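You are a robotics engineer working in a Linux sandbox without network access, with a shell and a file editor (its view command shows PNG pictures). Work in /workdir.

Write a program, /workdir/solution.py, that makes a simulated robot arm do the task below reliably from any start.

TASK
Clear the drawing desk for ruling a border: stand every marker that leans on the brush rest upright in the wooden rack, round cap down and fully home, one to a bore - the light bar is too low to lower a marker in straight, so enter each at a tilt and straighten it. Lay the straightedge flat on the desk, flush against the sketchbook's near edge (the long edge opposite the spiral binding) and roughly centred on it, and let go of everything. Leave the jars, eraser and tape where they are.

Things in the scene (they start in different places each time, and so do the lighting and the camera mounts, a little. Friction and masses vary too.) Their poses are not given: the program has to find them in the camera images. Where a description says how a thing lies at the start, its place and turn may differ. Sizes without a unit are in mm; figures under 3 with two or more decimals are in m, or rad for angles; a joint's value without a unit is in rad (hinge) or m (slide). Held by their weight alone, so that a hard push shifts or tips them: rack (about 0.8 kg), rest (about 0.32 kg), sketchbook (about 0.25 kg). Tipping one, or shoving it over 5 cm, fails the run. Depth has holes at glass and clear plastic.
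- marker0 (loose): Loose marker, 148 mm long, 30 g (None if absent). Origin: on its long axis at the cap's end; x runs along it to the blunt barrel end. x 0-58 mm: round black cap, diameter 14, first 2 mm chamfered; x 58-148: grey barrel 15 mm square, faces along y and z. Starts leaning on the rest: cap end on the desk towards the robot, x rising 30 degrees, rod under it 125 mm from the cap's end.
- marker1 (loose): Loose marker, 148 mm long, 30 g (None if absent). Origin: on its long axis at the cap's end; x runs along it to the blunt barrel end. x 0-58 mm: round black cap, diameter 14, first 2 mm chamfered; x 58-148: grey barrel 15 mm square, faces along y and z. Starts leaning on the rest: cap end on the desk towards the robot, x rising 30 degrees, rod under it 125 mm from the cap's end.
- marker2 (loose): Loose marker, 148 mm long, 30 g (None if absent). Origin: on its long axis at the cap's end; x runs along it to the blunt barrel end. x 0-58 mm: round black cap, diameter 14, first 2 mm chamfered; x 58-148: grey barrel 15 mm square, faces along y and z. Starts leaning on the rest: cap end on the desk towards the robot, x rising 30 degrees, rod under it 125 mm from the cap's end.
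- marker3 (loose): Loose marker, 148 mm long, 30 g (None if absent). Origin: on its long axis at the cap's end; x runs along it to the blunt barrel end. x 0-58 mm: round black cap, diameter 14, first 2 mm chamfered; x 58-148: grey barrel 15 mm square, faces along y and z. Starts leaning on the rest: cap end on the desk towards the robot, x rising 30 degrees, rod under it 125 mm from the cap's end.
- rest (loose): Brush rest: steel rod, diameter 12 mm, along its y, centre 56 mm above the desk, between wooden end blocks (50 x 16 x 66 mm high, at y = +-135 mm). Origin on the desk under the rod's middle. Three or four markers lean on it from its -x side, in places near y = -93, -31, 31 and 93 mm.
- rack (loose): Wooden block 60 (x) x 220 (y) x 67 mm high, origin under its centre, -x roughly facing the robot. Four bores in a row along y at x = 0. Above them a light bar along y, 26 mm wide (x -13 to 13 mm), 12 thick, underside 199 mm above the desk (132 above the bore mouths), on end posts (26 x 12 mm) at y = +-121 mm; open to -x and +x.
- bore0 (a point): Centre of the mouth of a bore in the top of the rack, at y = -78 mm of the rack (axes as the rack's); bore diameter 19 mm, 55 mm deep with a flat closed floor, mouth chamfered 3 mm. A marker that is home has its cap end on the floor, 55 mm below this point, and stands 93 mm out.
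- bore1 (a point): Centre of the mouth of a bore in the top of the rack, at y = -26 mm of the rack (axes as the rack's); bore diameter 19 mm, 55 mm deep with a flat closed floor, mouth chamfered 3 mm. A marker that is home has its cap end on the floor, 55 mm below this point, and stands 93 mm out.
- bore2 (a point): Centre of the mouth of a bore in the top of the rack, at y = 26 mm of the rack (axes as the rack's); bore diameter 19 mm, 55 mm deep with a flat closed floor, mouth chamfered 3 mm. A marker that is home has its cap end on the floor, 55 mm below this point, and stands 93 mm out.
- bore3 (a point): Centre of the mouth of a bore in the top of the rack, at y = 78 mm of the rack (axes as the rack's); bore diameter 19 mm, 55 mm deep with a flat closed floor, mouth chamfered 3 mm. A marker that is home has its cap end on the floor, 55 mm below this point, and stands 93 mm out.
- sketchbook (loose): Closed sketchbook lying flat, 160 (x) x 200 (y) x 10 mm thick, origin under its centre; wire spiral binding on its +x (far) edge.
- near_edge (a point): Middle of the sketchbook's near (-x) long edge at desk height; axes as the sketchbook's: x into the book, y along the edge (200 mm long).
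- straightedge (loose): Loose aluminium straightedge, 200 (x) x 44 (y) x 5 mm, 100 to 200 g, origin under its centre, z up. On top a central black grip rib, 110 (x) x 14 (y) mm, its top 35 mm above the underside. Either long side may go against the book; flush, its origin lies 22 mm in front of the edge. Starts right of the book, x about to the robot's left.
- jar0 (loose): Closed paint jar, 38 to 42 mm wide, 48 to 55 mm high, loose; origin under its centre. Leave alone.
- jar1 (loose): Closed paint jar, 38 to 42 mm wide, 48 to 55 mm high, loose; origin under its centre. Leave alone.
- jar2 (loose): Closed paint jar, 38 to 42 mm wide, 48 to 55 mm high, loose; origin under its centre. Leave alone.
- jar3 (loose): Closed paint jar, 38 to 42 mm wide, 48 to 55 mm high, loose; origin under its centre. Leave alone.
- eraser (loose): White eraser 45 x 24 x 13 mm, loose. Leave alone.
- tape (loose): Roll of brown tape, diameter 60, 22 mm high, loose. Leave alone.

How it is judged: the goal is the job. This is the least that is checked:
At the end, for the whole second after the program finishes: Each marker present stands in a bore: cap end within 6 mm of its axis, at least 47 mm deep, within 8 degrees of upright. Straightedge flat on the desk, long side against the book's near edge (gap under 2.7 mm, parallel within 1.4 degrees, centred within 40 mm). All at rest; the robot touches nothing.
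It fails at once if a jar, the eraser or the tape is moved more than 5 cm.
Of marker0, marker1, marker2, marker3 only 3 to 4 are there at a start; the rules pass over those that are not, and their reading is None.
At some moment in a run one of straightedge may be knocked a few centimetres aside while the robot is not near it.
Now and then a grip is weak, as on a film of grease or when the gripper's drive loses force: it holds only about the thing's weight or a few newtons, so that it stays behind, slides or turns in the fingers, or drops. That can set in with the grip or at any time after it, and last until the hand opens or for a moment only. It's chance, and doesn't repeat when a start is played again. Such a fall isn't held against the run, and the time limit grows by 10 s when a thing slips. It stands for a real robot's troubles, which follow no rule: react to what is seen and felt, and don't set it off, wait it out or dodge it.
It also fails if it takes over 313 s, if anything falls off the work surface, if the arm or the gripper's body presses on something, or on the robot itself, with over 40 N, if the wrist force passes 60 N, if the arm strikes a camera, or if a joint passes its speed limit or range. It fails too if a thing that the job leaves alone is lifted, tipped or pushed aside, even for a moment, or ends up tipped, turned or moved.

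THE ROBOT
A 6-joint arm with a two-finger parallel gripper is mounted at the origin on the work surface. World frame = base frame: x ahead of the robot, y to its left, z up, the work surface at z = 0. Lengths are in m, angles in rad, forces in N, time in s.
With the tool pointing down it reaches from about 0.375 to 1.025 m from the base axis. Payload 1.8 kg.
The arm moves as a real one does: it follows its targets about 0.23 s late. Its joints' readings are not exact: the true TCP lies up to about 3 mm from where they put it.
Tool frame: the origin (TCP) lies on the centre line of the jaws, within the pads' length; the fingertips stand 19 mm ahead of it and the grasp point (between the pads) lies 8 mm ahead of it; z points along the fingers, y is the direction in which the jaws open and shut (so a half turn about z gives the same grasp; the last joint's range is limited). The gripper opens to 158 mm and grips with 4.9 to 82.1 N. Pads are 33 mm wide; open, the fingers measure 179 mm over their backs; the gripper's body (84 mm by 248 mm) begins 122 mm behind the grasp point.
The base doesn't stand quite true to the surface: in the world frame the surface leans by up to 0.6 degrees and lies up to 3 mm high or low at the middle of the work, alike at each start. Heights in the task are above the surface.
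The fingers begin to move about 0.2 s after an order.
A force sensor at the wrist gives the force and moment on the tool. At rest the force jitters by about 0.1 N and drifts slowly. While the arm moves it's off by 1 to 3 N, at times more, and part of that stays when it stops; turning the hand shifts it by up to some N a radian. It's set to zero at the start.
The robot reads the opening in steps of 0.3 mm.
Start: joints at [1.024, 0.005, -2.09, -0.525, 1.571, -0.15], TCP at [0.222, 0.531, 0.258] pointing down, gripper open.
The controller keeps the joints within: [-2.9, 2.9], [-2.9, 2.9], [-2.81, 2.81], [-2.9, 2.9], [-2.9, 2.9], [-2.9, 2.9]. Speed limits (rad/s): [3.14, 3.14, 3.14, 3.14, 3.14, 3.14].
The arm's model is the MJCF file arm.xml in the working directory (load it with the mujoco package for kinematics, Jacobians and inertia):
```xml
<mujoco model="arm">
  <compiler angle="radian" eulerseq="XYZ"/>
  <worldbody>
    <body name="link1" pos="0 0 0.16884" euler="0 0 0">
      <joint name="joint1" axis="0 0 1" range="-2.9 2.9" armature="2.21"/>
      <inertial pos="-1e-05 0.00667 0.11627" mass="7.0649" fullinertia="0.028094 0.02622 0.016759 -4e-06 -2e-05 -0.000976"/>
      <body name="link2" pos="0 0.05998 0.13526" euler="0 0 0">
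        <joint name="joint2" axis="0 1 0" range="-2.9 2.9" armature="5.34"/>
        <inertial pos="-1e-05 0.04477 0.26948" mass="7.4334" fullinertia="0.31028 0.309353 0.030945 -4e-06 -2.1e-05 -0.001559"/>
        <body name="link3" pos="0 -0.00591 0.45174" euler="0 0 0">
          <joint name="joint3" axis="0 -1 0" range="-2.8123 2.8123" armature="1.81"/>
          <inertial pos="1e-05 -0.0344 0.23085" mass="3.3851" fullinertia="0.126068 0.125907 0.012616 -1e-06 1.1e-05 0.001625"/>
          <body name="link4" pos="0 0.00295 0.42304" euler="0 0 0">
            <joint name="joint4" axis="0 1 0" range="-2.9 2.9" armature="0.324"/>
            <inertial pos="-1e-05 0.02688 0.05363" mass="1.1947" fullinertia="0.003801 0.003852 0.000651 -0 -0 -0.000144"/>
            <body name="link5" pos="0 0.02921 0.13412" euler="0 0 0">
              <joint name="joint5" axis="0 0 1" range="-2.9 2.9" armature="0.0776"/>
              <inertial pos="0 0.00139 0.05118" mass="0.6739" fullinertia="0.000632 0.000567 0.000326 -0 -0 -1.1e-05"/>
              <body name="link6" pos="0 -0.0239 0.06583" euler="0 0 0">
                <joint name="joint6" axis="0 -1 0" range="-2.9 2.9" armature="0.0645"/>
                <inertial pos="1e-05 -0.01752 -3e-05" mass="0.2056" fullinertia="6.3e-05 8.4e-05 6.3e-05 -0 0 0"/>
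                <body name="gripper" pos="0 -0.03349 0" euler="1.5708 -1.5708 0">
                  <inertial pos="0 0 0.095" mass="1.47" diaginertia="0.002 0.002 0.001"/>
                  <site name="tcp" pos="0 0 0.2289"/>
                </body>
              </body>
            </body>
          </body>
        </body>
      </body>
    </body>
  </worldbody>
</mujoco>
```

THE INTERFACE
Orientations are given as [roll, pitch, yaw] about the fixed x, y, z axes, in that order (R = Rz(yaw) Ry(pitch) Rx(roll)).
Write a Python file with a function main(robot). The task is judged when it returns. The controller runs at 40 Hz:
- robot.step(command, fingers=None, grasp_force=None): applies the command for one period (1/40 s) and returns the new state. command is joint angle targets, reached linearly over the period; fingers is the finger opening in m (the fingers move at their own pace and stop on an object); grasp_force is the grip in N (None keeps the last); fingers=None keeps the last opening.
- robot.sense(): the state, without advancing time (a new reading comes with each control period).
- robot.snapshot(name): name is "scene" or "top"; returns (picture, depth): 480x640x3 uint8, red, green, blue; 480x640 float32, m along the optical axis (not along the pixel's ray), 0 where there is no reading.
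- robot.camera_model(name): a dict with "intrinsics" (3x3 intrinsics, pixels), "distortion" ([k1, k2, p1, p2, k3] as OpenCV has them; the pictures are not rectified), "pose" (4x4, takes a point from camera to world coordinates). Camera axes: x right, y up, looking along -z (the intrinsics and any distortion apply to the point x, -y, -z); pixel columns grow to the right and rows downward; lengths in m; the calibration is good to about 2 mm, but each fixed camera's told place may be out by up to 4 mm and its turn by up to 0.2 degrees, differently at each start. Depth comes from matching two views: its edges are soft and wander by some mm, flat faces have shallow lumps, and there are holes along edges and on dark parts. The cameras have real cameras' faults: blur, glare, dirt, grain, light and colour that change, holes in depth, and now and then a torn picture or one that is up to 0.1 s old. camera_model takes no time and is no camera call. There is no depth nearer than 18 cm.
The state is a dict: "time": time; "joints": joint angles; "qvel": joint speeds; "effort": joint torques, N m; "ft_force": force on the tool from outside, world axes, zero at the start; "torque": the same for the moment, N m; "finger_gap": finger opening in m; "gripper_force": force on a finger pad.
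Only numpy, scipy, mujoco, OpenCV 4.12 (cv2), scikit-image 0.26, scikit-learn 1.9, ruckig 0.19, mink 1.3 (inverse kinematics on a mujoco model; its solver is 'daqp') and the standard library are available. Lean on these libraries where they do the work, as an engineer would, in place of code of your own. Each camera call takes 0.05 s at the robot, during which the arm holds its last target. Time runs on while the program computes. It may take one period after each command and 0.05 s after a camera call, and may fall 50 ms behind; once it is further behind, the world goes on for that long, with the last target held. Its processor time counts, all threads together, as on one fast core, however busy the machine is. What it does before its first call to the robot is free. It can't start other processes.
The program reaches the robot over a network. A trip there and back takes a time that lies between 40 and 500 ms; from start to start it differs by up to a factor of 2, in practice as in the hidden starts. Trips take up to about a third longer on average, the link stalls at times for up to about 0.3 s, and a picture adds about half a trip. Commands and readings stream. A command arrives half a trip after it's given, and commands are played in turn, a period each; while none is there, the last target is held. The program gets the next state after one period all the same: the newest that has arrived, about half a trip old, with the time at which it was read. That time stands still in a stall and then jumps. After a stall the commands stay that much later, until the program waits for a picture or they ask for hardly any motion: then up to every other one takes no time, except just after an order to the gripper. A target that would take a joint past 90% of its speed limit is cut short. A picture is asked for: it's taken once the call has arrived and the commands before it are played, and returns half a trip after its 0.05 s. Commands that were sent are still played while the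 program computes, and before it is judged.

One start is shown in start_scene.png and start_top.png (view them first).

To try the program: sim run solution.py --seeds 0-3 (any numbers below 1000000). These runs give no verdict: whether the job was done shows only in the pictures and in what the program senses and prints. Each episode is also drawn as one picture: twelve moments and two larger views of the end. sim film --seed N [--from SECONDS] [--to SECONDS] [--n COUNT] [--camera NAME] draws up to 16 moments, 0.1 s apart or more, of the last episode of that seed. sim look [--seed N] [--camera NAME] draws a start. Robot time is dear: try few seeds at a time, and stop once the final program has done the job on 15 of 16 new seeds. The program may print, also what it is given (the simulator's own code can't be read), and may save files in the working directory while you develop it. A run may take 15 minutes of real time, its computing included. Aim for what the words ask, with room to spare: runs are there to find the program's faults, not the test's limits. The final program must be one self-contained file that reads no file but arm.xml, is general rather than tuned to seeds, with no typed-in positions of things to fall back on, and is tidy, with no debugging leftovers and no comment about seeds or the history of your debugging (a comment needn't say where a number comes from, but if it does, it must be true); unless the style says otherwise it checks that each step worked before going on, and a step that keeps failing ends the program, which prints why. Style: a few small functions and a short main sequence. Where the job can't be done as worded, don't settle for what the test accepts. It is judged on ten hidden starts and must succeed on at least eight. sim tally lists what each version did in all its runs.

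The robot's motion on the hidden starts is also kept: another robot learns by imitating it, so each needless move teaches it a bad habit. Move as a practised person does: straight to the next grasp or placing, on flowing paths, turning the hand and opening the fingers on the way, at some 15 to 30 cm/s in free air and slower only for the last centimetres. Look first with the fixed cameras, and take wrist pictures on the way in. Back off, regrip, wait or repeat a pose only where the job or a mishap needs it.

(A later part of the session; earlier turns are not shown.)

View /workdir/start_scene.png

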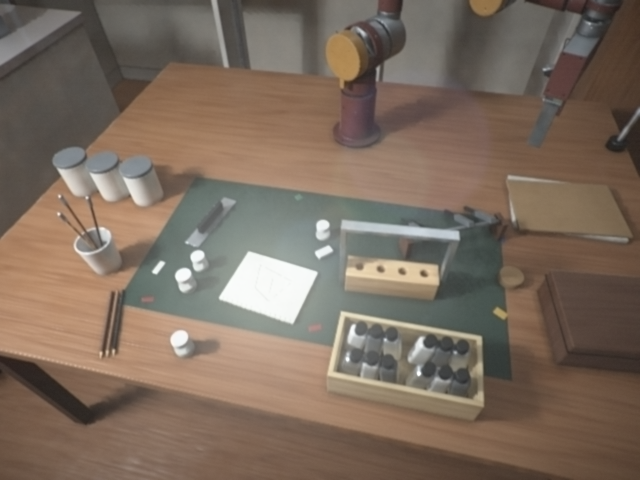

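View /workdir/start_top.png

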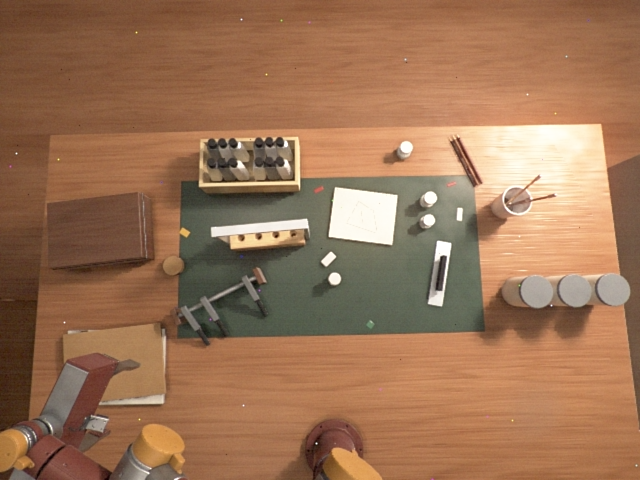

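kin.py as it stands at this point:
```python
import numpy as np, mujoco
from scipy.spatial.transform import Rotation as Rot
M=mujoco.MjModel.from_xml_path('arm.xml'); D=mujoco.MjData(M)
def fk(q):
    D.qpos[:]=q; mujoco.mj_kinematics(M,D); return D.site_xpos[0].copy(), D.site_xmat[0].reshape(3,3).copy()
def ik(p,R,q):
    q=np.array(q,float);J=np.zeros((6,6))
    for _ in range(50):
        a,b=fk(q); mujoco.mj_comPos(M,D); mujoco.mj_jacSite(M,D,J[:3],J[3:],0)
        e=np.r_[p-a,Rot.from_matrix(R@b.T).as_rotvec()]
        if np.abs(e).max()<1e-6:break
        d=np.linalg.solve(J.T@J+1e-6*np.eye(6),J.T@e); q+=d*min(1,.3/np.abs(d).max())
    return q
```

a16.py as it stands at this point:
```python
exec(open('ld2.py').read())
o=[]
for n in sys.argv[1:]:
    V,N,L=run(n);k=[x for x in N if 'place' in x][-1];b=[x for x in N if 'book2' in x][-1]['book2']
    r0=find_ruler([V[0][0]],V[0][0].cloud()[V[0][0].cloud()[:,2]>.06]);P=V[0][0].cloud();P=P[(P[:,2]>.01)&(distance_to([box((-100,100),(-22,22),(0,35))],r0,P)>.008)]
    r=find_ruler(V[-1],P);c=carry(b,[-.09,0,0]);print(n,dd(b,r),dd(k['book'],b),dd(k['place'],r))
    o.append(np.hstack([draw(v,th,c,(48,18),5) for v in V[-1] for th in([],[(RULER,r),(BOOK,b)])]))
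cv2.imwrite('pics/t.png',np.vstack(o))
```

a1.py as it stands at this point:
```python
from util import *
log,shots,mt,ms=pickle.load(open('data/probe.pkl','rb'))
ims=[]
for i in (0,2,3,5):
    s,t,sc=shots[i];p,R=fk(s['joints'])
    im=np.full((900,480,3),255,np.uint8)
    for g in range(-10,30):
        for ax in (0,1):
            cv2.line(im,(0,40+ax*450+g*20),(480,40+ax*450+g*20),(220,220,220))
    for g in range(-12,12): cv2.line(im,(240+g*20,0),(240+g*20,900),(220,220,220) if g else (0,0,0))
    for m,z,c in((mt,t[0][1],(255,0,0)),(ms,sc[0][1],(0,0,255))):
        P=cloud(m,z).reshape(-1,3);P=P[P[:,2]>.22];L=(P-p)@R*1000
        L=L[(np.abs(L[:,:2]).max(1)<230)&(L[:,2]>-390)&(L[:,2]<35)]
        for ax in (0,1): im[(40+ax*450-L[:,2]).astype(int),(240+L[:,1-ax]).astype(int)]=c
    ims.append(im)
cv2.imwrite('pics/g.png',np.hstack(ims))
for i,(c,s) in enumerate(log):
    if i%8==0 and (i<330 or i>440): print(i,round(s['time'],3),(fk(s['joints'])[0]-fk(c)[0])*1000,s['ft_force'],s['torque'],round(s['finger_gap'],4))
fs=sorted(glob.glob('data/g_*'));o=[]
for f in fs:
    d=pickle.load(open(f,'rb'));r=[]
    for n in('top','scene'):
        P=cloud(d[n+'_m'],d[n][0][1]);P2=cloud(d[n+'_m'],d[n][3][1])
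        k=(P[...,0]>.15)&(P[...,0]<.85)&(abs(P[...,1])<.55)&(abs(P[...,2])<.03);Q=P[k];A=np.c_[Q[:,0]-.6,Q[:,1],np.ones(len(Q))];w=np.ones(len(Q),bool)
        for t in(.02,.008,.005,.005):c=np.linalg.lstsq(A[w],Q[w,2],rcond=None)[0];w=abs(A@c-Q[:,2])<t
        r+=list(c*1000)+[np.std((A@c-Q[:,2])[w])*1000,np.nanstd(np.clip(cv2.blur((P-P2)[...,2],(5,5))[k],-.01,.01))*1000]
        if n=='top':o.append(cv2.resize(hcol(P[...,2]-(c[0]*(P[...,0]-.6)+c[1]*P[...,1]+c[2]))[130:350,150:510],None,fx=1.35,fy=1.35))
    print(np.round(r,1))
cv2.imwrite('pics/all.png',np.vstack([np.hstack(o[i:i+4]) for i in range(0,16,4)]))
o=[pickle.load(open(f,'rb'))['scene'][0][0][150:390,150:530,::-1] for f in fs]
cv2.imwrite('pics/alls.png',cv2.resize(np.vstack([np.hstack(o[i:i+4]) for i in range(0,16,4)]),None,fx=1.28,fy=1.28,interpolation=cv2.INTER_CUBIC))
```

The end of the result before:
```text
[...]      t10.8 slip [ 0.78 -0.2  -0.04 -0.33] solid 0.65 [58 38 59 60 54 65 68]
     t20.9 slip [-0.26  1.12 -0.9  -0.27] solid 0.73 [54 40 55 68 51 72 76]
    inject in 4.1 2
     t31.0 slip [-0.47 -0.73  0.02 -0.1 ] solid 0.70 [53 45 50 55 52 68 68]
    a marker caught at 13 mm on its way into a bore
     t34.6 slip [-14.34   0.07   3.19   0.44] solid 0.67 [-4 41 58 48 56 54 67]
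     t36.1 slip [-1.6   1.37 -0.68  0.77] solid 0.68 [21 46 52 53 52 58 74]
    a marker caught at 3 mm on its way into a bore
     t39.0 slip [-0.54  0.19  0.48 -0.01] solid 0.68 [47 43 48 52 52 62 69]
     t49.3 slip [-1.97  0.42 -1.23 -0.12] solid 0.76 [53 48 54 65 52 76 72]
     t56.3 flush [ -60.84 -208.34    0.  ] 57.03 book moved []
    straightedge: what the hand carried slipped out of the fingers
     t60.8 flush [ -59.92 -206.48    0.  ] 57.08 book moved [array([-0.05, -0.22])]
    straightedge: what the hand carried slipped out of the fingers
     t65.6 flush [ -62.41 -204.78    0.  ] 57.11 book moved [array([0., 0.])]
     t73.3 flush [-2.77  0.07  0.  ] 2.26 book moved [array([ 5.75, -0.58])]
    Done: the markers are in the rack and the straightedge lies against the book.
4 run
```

```bash
cd /workdir; cat > a17.py <<'E'
exec(open('ld2.py').read())
import kin
o=[];o2=[]
for f in sorted(glob.glob('data/r_*')):
    n=f[7:-4];V,N,L=run(n);ns=0
    for i,e in enumerate(L):
        if e[0]=='snap':ns+=1
        if e[0]=='note' and e[1].get('seen') is not None:
            k=e[1];R=k['rack'][:3,:3];st=[x for x in L[:i] if x[0]=='step'][-1][4];S=[]
            for x in L[i+1:i+125]:
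                if x[0]!='step' or x[2]:break
                S.append(x[4])
            if len(S)<50:continue
            def hand(s):
                p,Q=kin.fk(s['joints']);T=np.eye(4);T[:3,:3]=Q;T[:3,3]=p;return k['base']@T@GRASP_POINT
            H=inv(hand(st))@k['seen'];F=ndimage.uniform_filter1d((np.array([s['ft_force'] for s in S])-st['ft_force'])@R,4,axis=0)
            P=np.array([(inv(k['rack'])@hand(s)@H)[:3,3] for s in S])*1000;b=np.argmin(abs(np.array(BORE_Y)*1000-P[0,1]));P-=[0,BORE_Y[b]*1000,67]
            ok=P[:,2]>-36;j=np.argmax(np.linalg.norm(F,axis=1)*ok);m=np.linalg.norm(F[j]);j0=np.argmax(P[:,2]<-2)
            print(n,'t%.0f b%d'%(st['time'],b),'F',F[j],'at',P[j],'mouth',P[j0,:2],'***' if m>3 else '')
            if m>3 and len(o)<8:
                v=V[ns//2-1];cen=k['seen'][:3,3]+[-.01,0,.07];th=[(MARKER,k['seen']),(RACK+BORES,k['rack'])]
                o.append(np.vstack([np.hstack([draw(w,[],cen,h,6),draw(w,th,cen,h,6)]) for w,h in((v[0],(20,20)),(v[1],(20,40)))]))
cv2.imwrite('pics/alls.png',np.vstack([np.hstack((o*8)[i:i+4]) for i in(0,4)]))
E
python a17.py; python a16.py 461131 484404 459345 487350 462123
```

View /workdir/pics/alls.png

View /workdir/pics/t.png

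```text
459345 t8 b1 F [-4.3  0.2  9. ] at [ 2.8 -0.1 -4. ] mouth [ 0.3 -0. ] ***
459345 t11 b1 F [-1.5 -0.3  0.8] at [  1.4   0.2 -25.1] mouth [ 0.7 -1.9] 
459345 t21 b2 F [ 0.2  0.9 -0.1] at [  0.2  -0.1 -19. ] mouth [ 0.6 -0. ] 
459345 t36 b0 F [-3.2 -0.4  9.2] at [ 2.4  0.1 -3.5] mouth [0.1 0.1] ***
459345 t39 b0 F [-1.5  0.3  1.3] at [  1.4  -0.  -24.6] mouth [ 0.3 -0.4] 
459345 t49 b3 F [-0.5  0.2  0.8] at [-6.6 -0.2 12.9] mouth [ 0.6 -0.6] 
461131 t35 b2 F [-3.6 -0.8  5. ] at [ 1.3  0.2 -4.1] mouth [0.1 0.6] ***
461131 t38 b2 F [-1.5  0.2  1.1] at [  1.   -1.4 -11.1] mouth [ 0.4 -1.2] 
461131 t48 b3 F [-1.9 -4.3  2.4] at [  1.    0.4 -26.1] mouth [ 0.6 -0.8] ***
461131 t52 b3 F [ 1.6 -0.9  1.1] at [  0.5   1.  -22. ] mouth [0.5 0.1] 
461131 t62 b1 F [-1.  -0.2  0.8] at [  1.5  -0.1 -25.5] mouth [ 0.3 -2.3] 
462123 t6 b1 F [-0.2 -0.1 -0.7] at [ -0.3   0.3 -21.9] mouth [ 0.2 -1.4] 
462123 t25 b3 F [-2.1  0.4  1. ] at [  1.2  -1.5 -24.3] mouth [ 0.4 -0.5] 
462123 t58 b2 F [-3.2 -0.6  6.1] at [ 1.8 -0.2 -7.3] mouth [ 0.2 -0.7] ***
462123 t61 b2 F [-1.8 -1.2  0.9] at [  1.   -0.6 -27.3] mouth [ 0.4 -0.2] 
473567 t8 b0 F [-0.2  0.2 -1. ] at [ -0.3  -0.3 -20.7] mouth [0. 0.] 
473567 t18 b1 F [-1.4 -0.3  1.3] at [  3.5   0.1 -25.4] mouth [ 0.3 -0.1] 
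473567 t29 b3 F [-1.7 -0.7  0.2] at [  1.8  -0.1 -21.5] mouth [ 0.1 -0.1] 
473567 t39 b2 F [-1.9 -0.1  0.8] at [  3.6   0.6 -26.9] mouth [0.6 0.1] 
484404 t8 b1 F [-1.3 -0.6  0.6] at [  1.2  -0.3 -25. ] mouth [0.4 0. ] 
484404 t29 b2 F [-0.3  0.4 -0.8] at [ -0.4   0.5 -21.3] mouth [0. 0.] 
484404 t39 b3 F [-2.1 -0.   1. ] at [  1.1   0.  -25.8] mouth [ 0.2 -0.2] 
484933 t7 b1 F [-0.7 -0.1  0.2] at [-6.  -0.7 11.2] mouth [ 0.2 -1. ] 
484933 t35 b0 F [-2.4 -0.4  0.8] at [  0.9  -0.1 -24.1] mouth [0.2 0.1] 
484933 t46 b2 F [ 0.3 -1.   1.1] at [ -0.1   0.9 -35.3] mouth [ 0.3 -0.6] 
484933 t63 b3 F [ 1.4 -1.3  2.2] at [  0.8   0.9 -14.7] mouth [0.  0.2] 
487350 t7 b2 F [  1.6   0.1 -13.1] at [-29.    4.1   1.5] mouth [-237.7   48.3] ***
487350 t21 b2 F [-3.2  0.2  5.1] at [ 1.3 -0.1 -8. ] mouth [ 0.2 -0.1] ***
487350 t25 b2 F [-0.7 -0.3  0.9] at [-9.2  0.6 17. ] mouth [0.1 1.7] 
487350 t36 b1 F [-2.8 -0.5  5.2] at [ 1.5 -0.3 -6.1] mouth [ 0.1 -0.3] ***
487350 t40 b1 F [-0.6 -0.1  0.9] at [-6.6 -0.7 17.9] mouth [ 0.3 -1.5] 
487350 t50 b0 F [-1.9 -0.5  1.4] at [  1.1  -0.2 -24.2] mouth [0.2 0.3] 
487350 t60 b3 F [-2.  -1.1  1.6] at [  1.1  -0.5 -12.9] mouth [ 0.6 -0.3] 
489734 t7 b1 F [-1.8  1.4  1.2] at [  2.2  -1.2 -26. ] mouth [0.7 0.1] 
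489734 t25 b2 F [0.4 0.1 2.3] at [-198.3   16.    14. ] mouth [-203.7   16.1] 
489734 t39 b2 F [-4.1 -0.5 13.8] at [ 3.3 -0.  -9.1] mouth [ 0.2 -0.2] ***
489734 t43 b2 F [-2.3 -0.3  1.2] at [  3.1   0.1 -26.2] mouth [0.3 0.9] 
489734 t53 b3 F [-2.1 -1.   0.8] at [  2.3   0.1 -26.8] mouth [ 0.5 -0.1] 
461131 [-104.1   -4.9   90.1] [ 4.3  0.6 -0.5] [-3.4 -2.2 -0.4]
484404 [-104.4   -3.6  -90.6] [ 5.7 -2.  -0.1] [ -5.4  -3.3 179.3]
459345 [-104.8    0.1   87.7] [ 5.7 -0.6 -0.2] [-0.2 -3.  -2.4]
487350 [-100.5   -0.3   91.4] [ 4.  -1.5 -0.6] [-0.8 -5.5  0.8]
462123 [-103.    -1.5   90.8] [ 4.7 -1.1 -0.6] [-1.4 -3.6  0.1]
```

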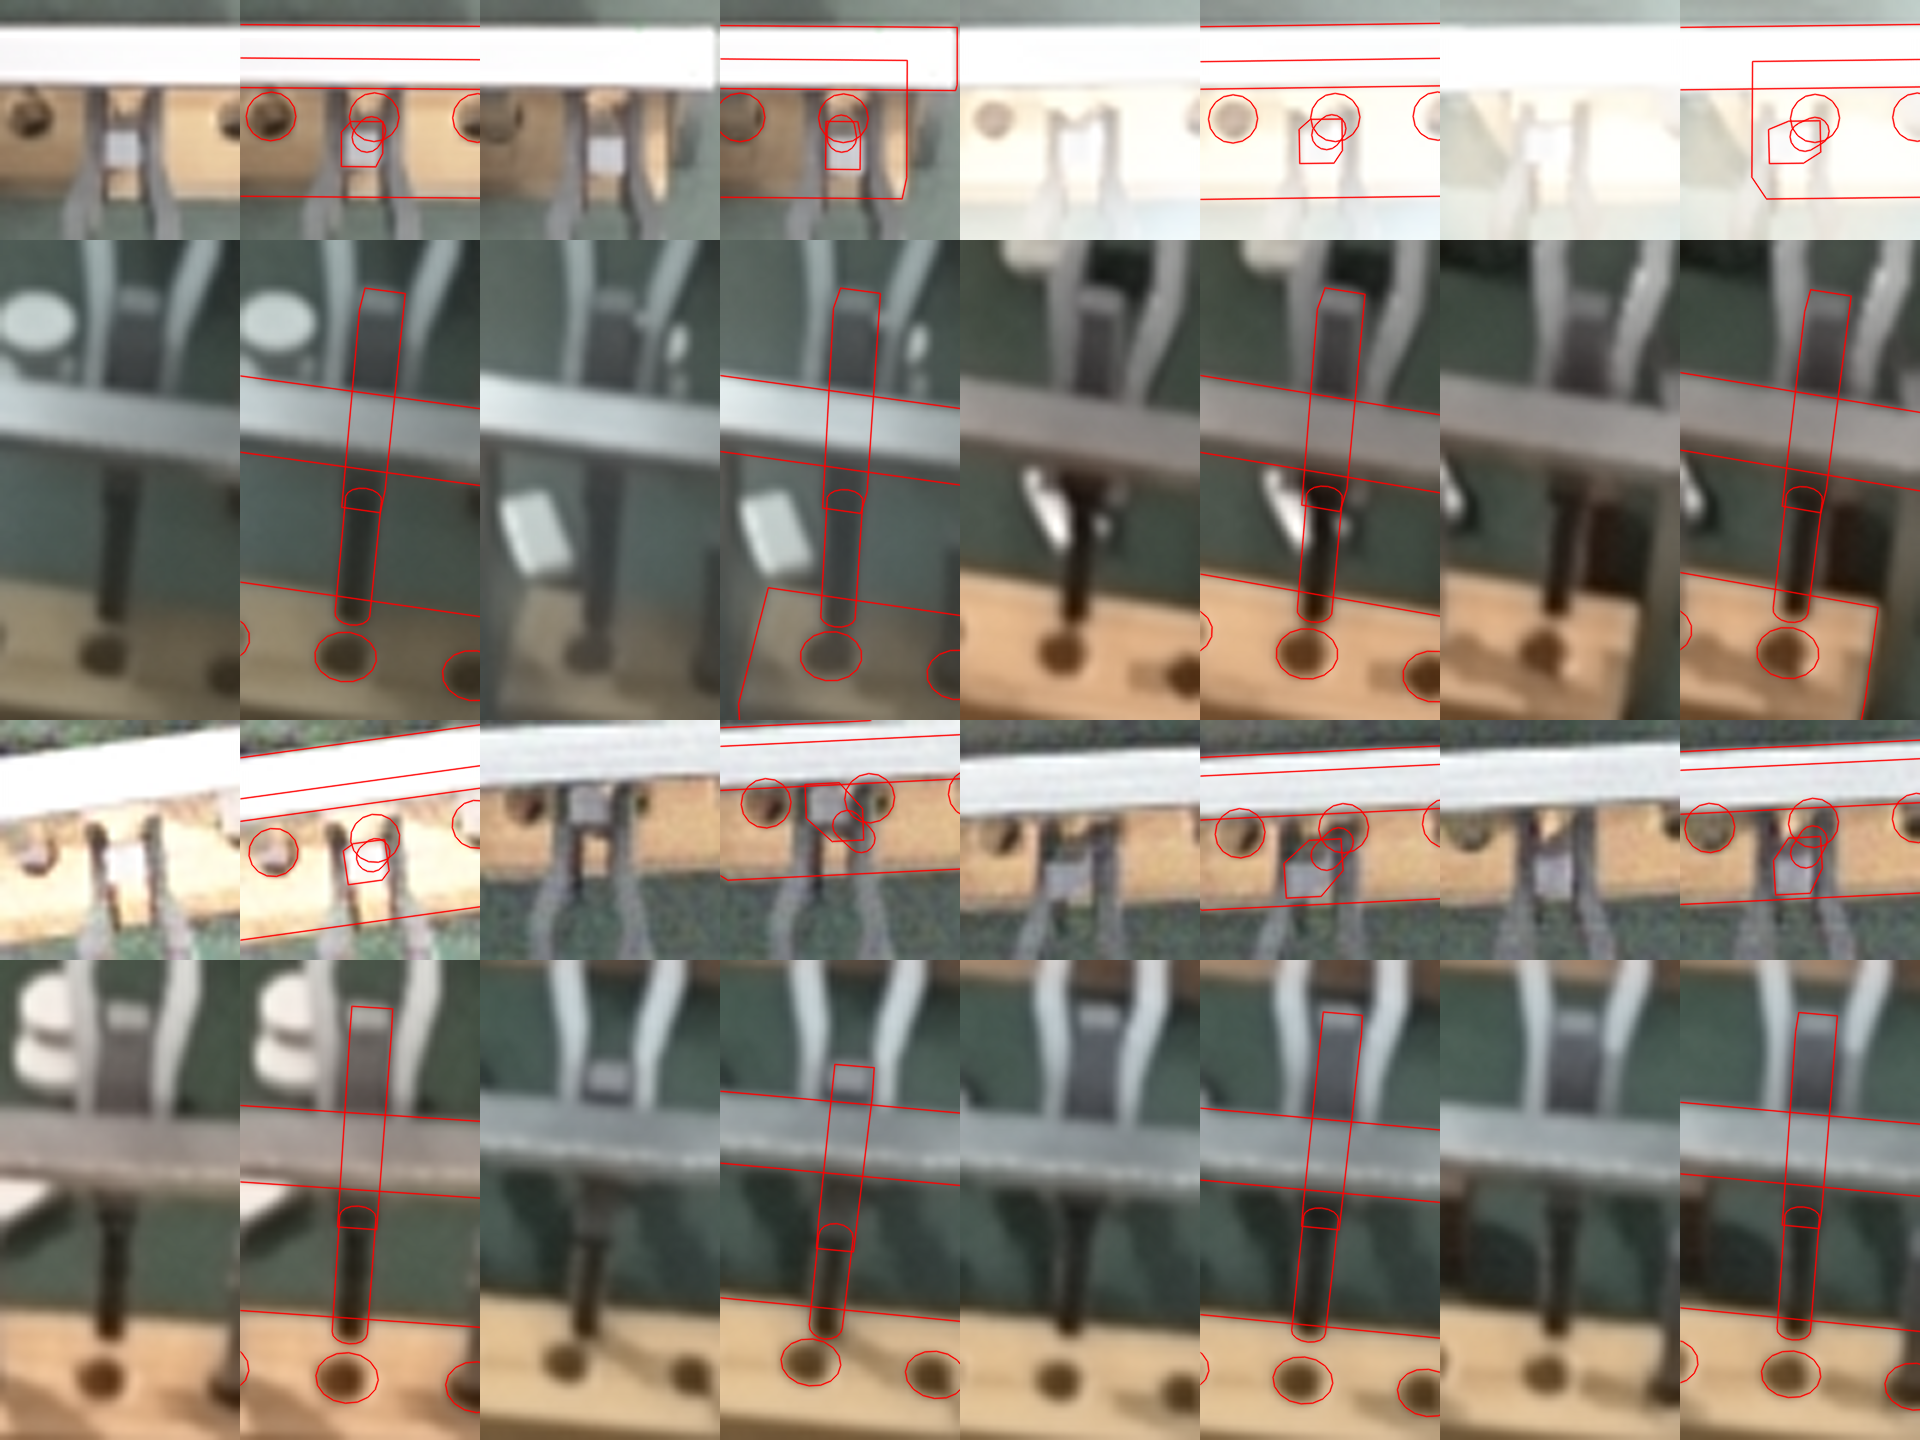

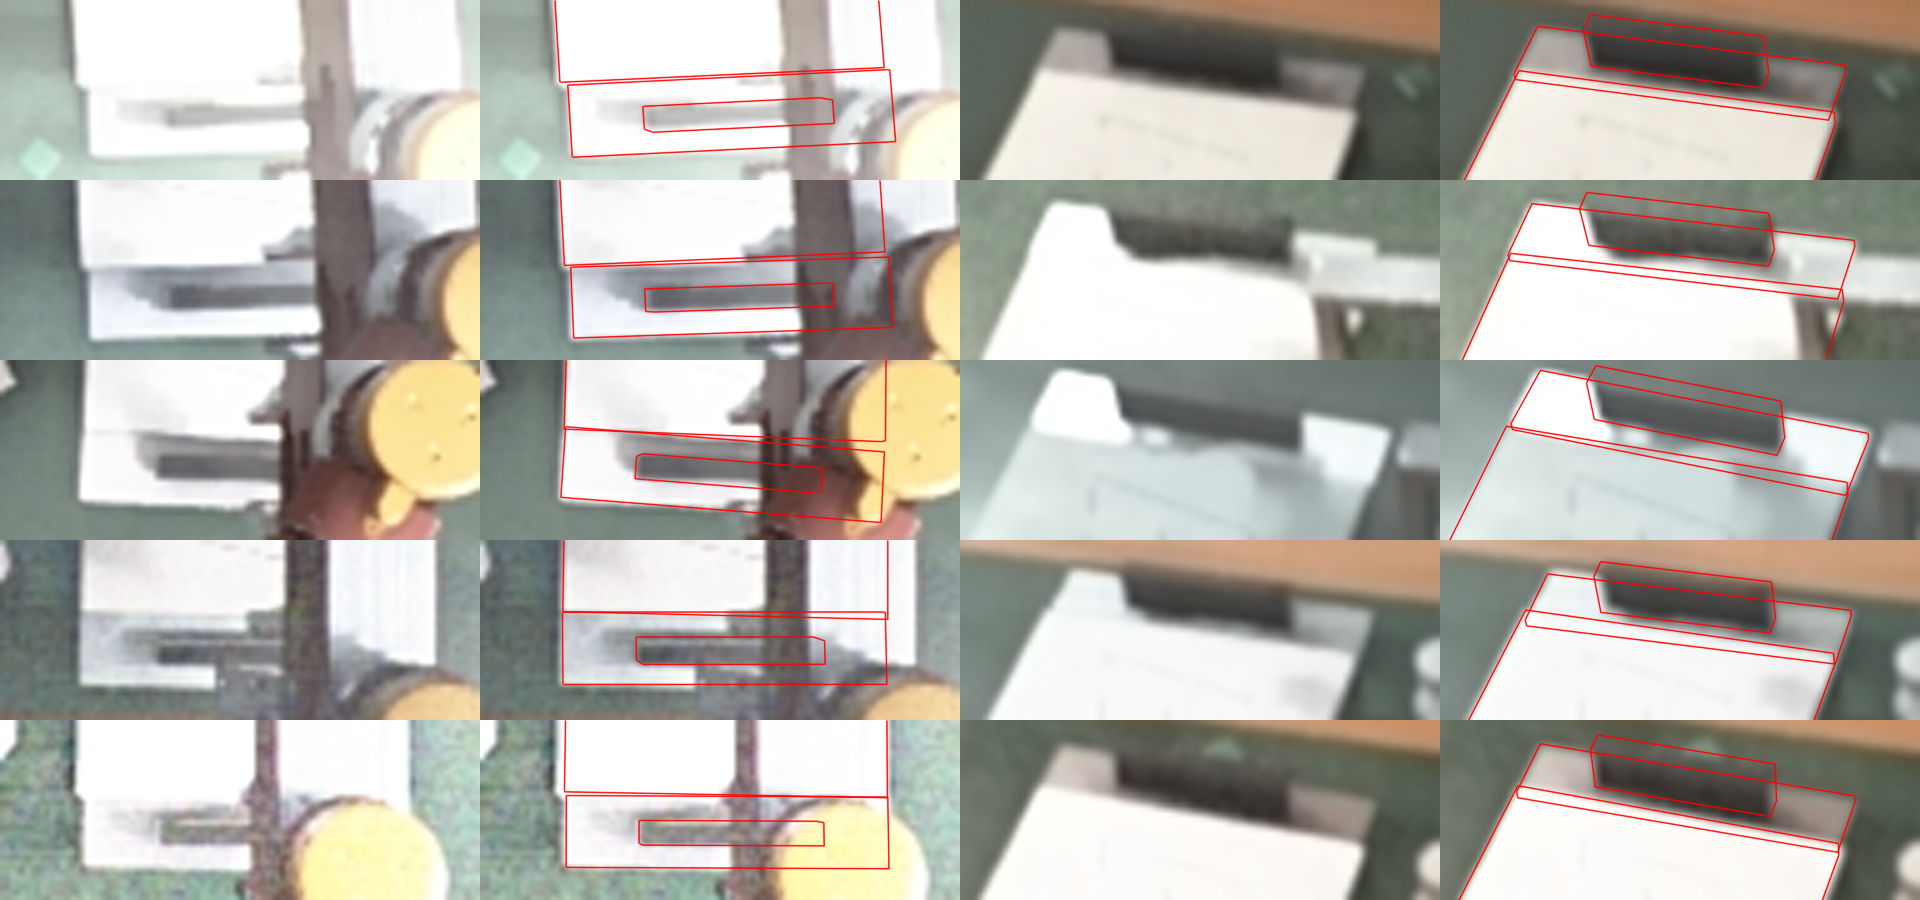

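```bash
cd /workdir; cat > a18.py <<'E'
exec(open('ld2.py').read())
V,N,L=run(489734);K=[k for k in N if 'line' in k];k=K[1];v=V[3];cen=k['line'][:3,3]+[-.01,0,.07]
ms,_=pickle.load(open('data/r_489734.pkl','rb'))
rest=refine([V[2][0]],REST,locate('r',height_map(V[2][0].cloud()),REST,(.04,.09),.04,48));M=leaning_markers(V[2][0],rest)
cv2.imwrite('pics/t.png',np.hstack([draw(w,th,cen,(25,50),6) for w in v for th in([],[(MARKER,k['line'])])]+[draw(V[2][0],[(MARKER,m) for m in M],rest[:3,3],(50,50),6)]))
np.set_printoptions(precision=0)
def prof(top,m):
    s=np.arange(.12,.18,.002);g=top.behind(carry(m,[[(x,y,.0075) for x in s] for y in(-.002,0,.002)]));return (g<.02).mean(0).sum()*2+120,np.nanmedian(top.behind(carry(m,[[(x,0,.0075) for x in np.arange(.06,.12,.002)]])))*1000
print([prof(V[2][0],m) for m in M])
for f in sorted(glob.glob('data/g_*')):
    d=Desk(Fake(pickle.load(open(f,'rb'))));print(np.array([prof(d.views[0],m) for m in d.leaning]).T.ravel())
E
python a18.py
```

View /workdir/pics/t.png

```text
[(np.float64(174.0), np.float64(-11.526117745239372)), (np.float64(152.0), np.float64(3.026476162211411))]
[146. 153. 149.   4.   4.   5.]
[151. 149. 149. 154.   4.   2.   1.   3.]
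[151. 150. 150.   7.   2.   3.]
[153. 144. 151. 149.   4.   3.   2.   3.]
[148. 149. 149. 148.   0.   0.   1.  -0.]
[154. 147. 150.   1.   4.   2.]
[149. 151. 145.   2.   2.   1.]
[151. 153. 147.   1.   2.   2.]
[150. 151. 152.  -1.   4.   2.]
[153. 153. 149. 152.   0.   3.   5.   2.]
[149. 150. 150.   2.   1.   2.]
[151. 152. 149.   2.   1.   0.]
[151. 147. 150. 150.   3.   2.   1.   1.]
[147. 153. 145. 151.   2.   4.   3.   4.]
[153. 153. 153.   2.  -1.   2.]
[144. 145. 151. 148.   3.   1.   1.   0.]
```

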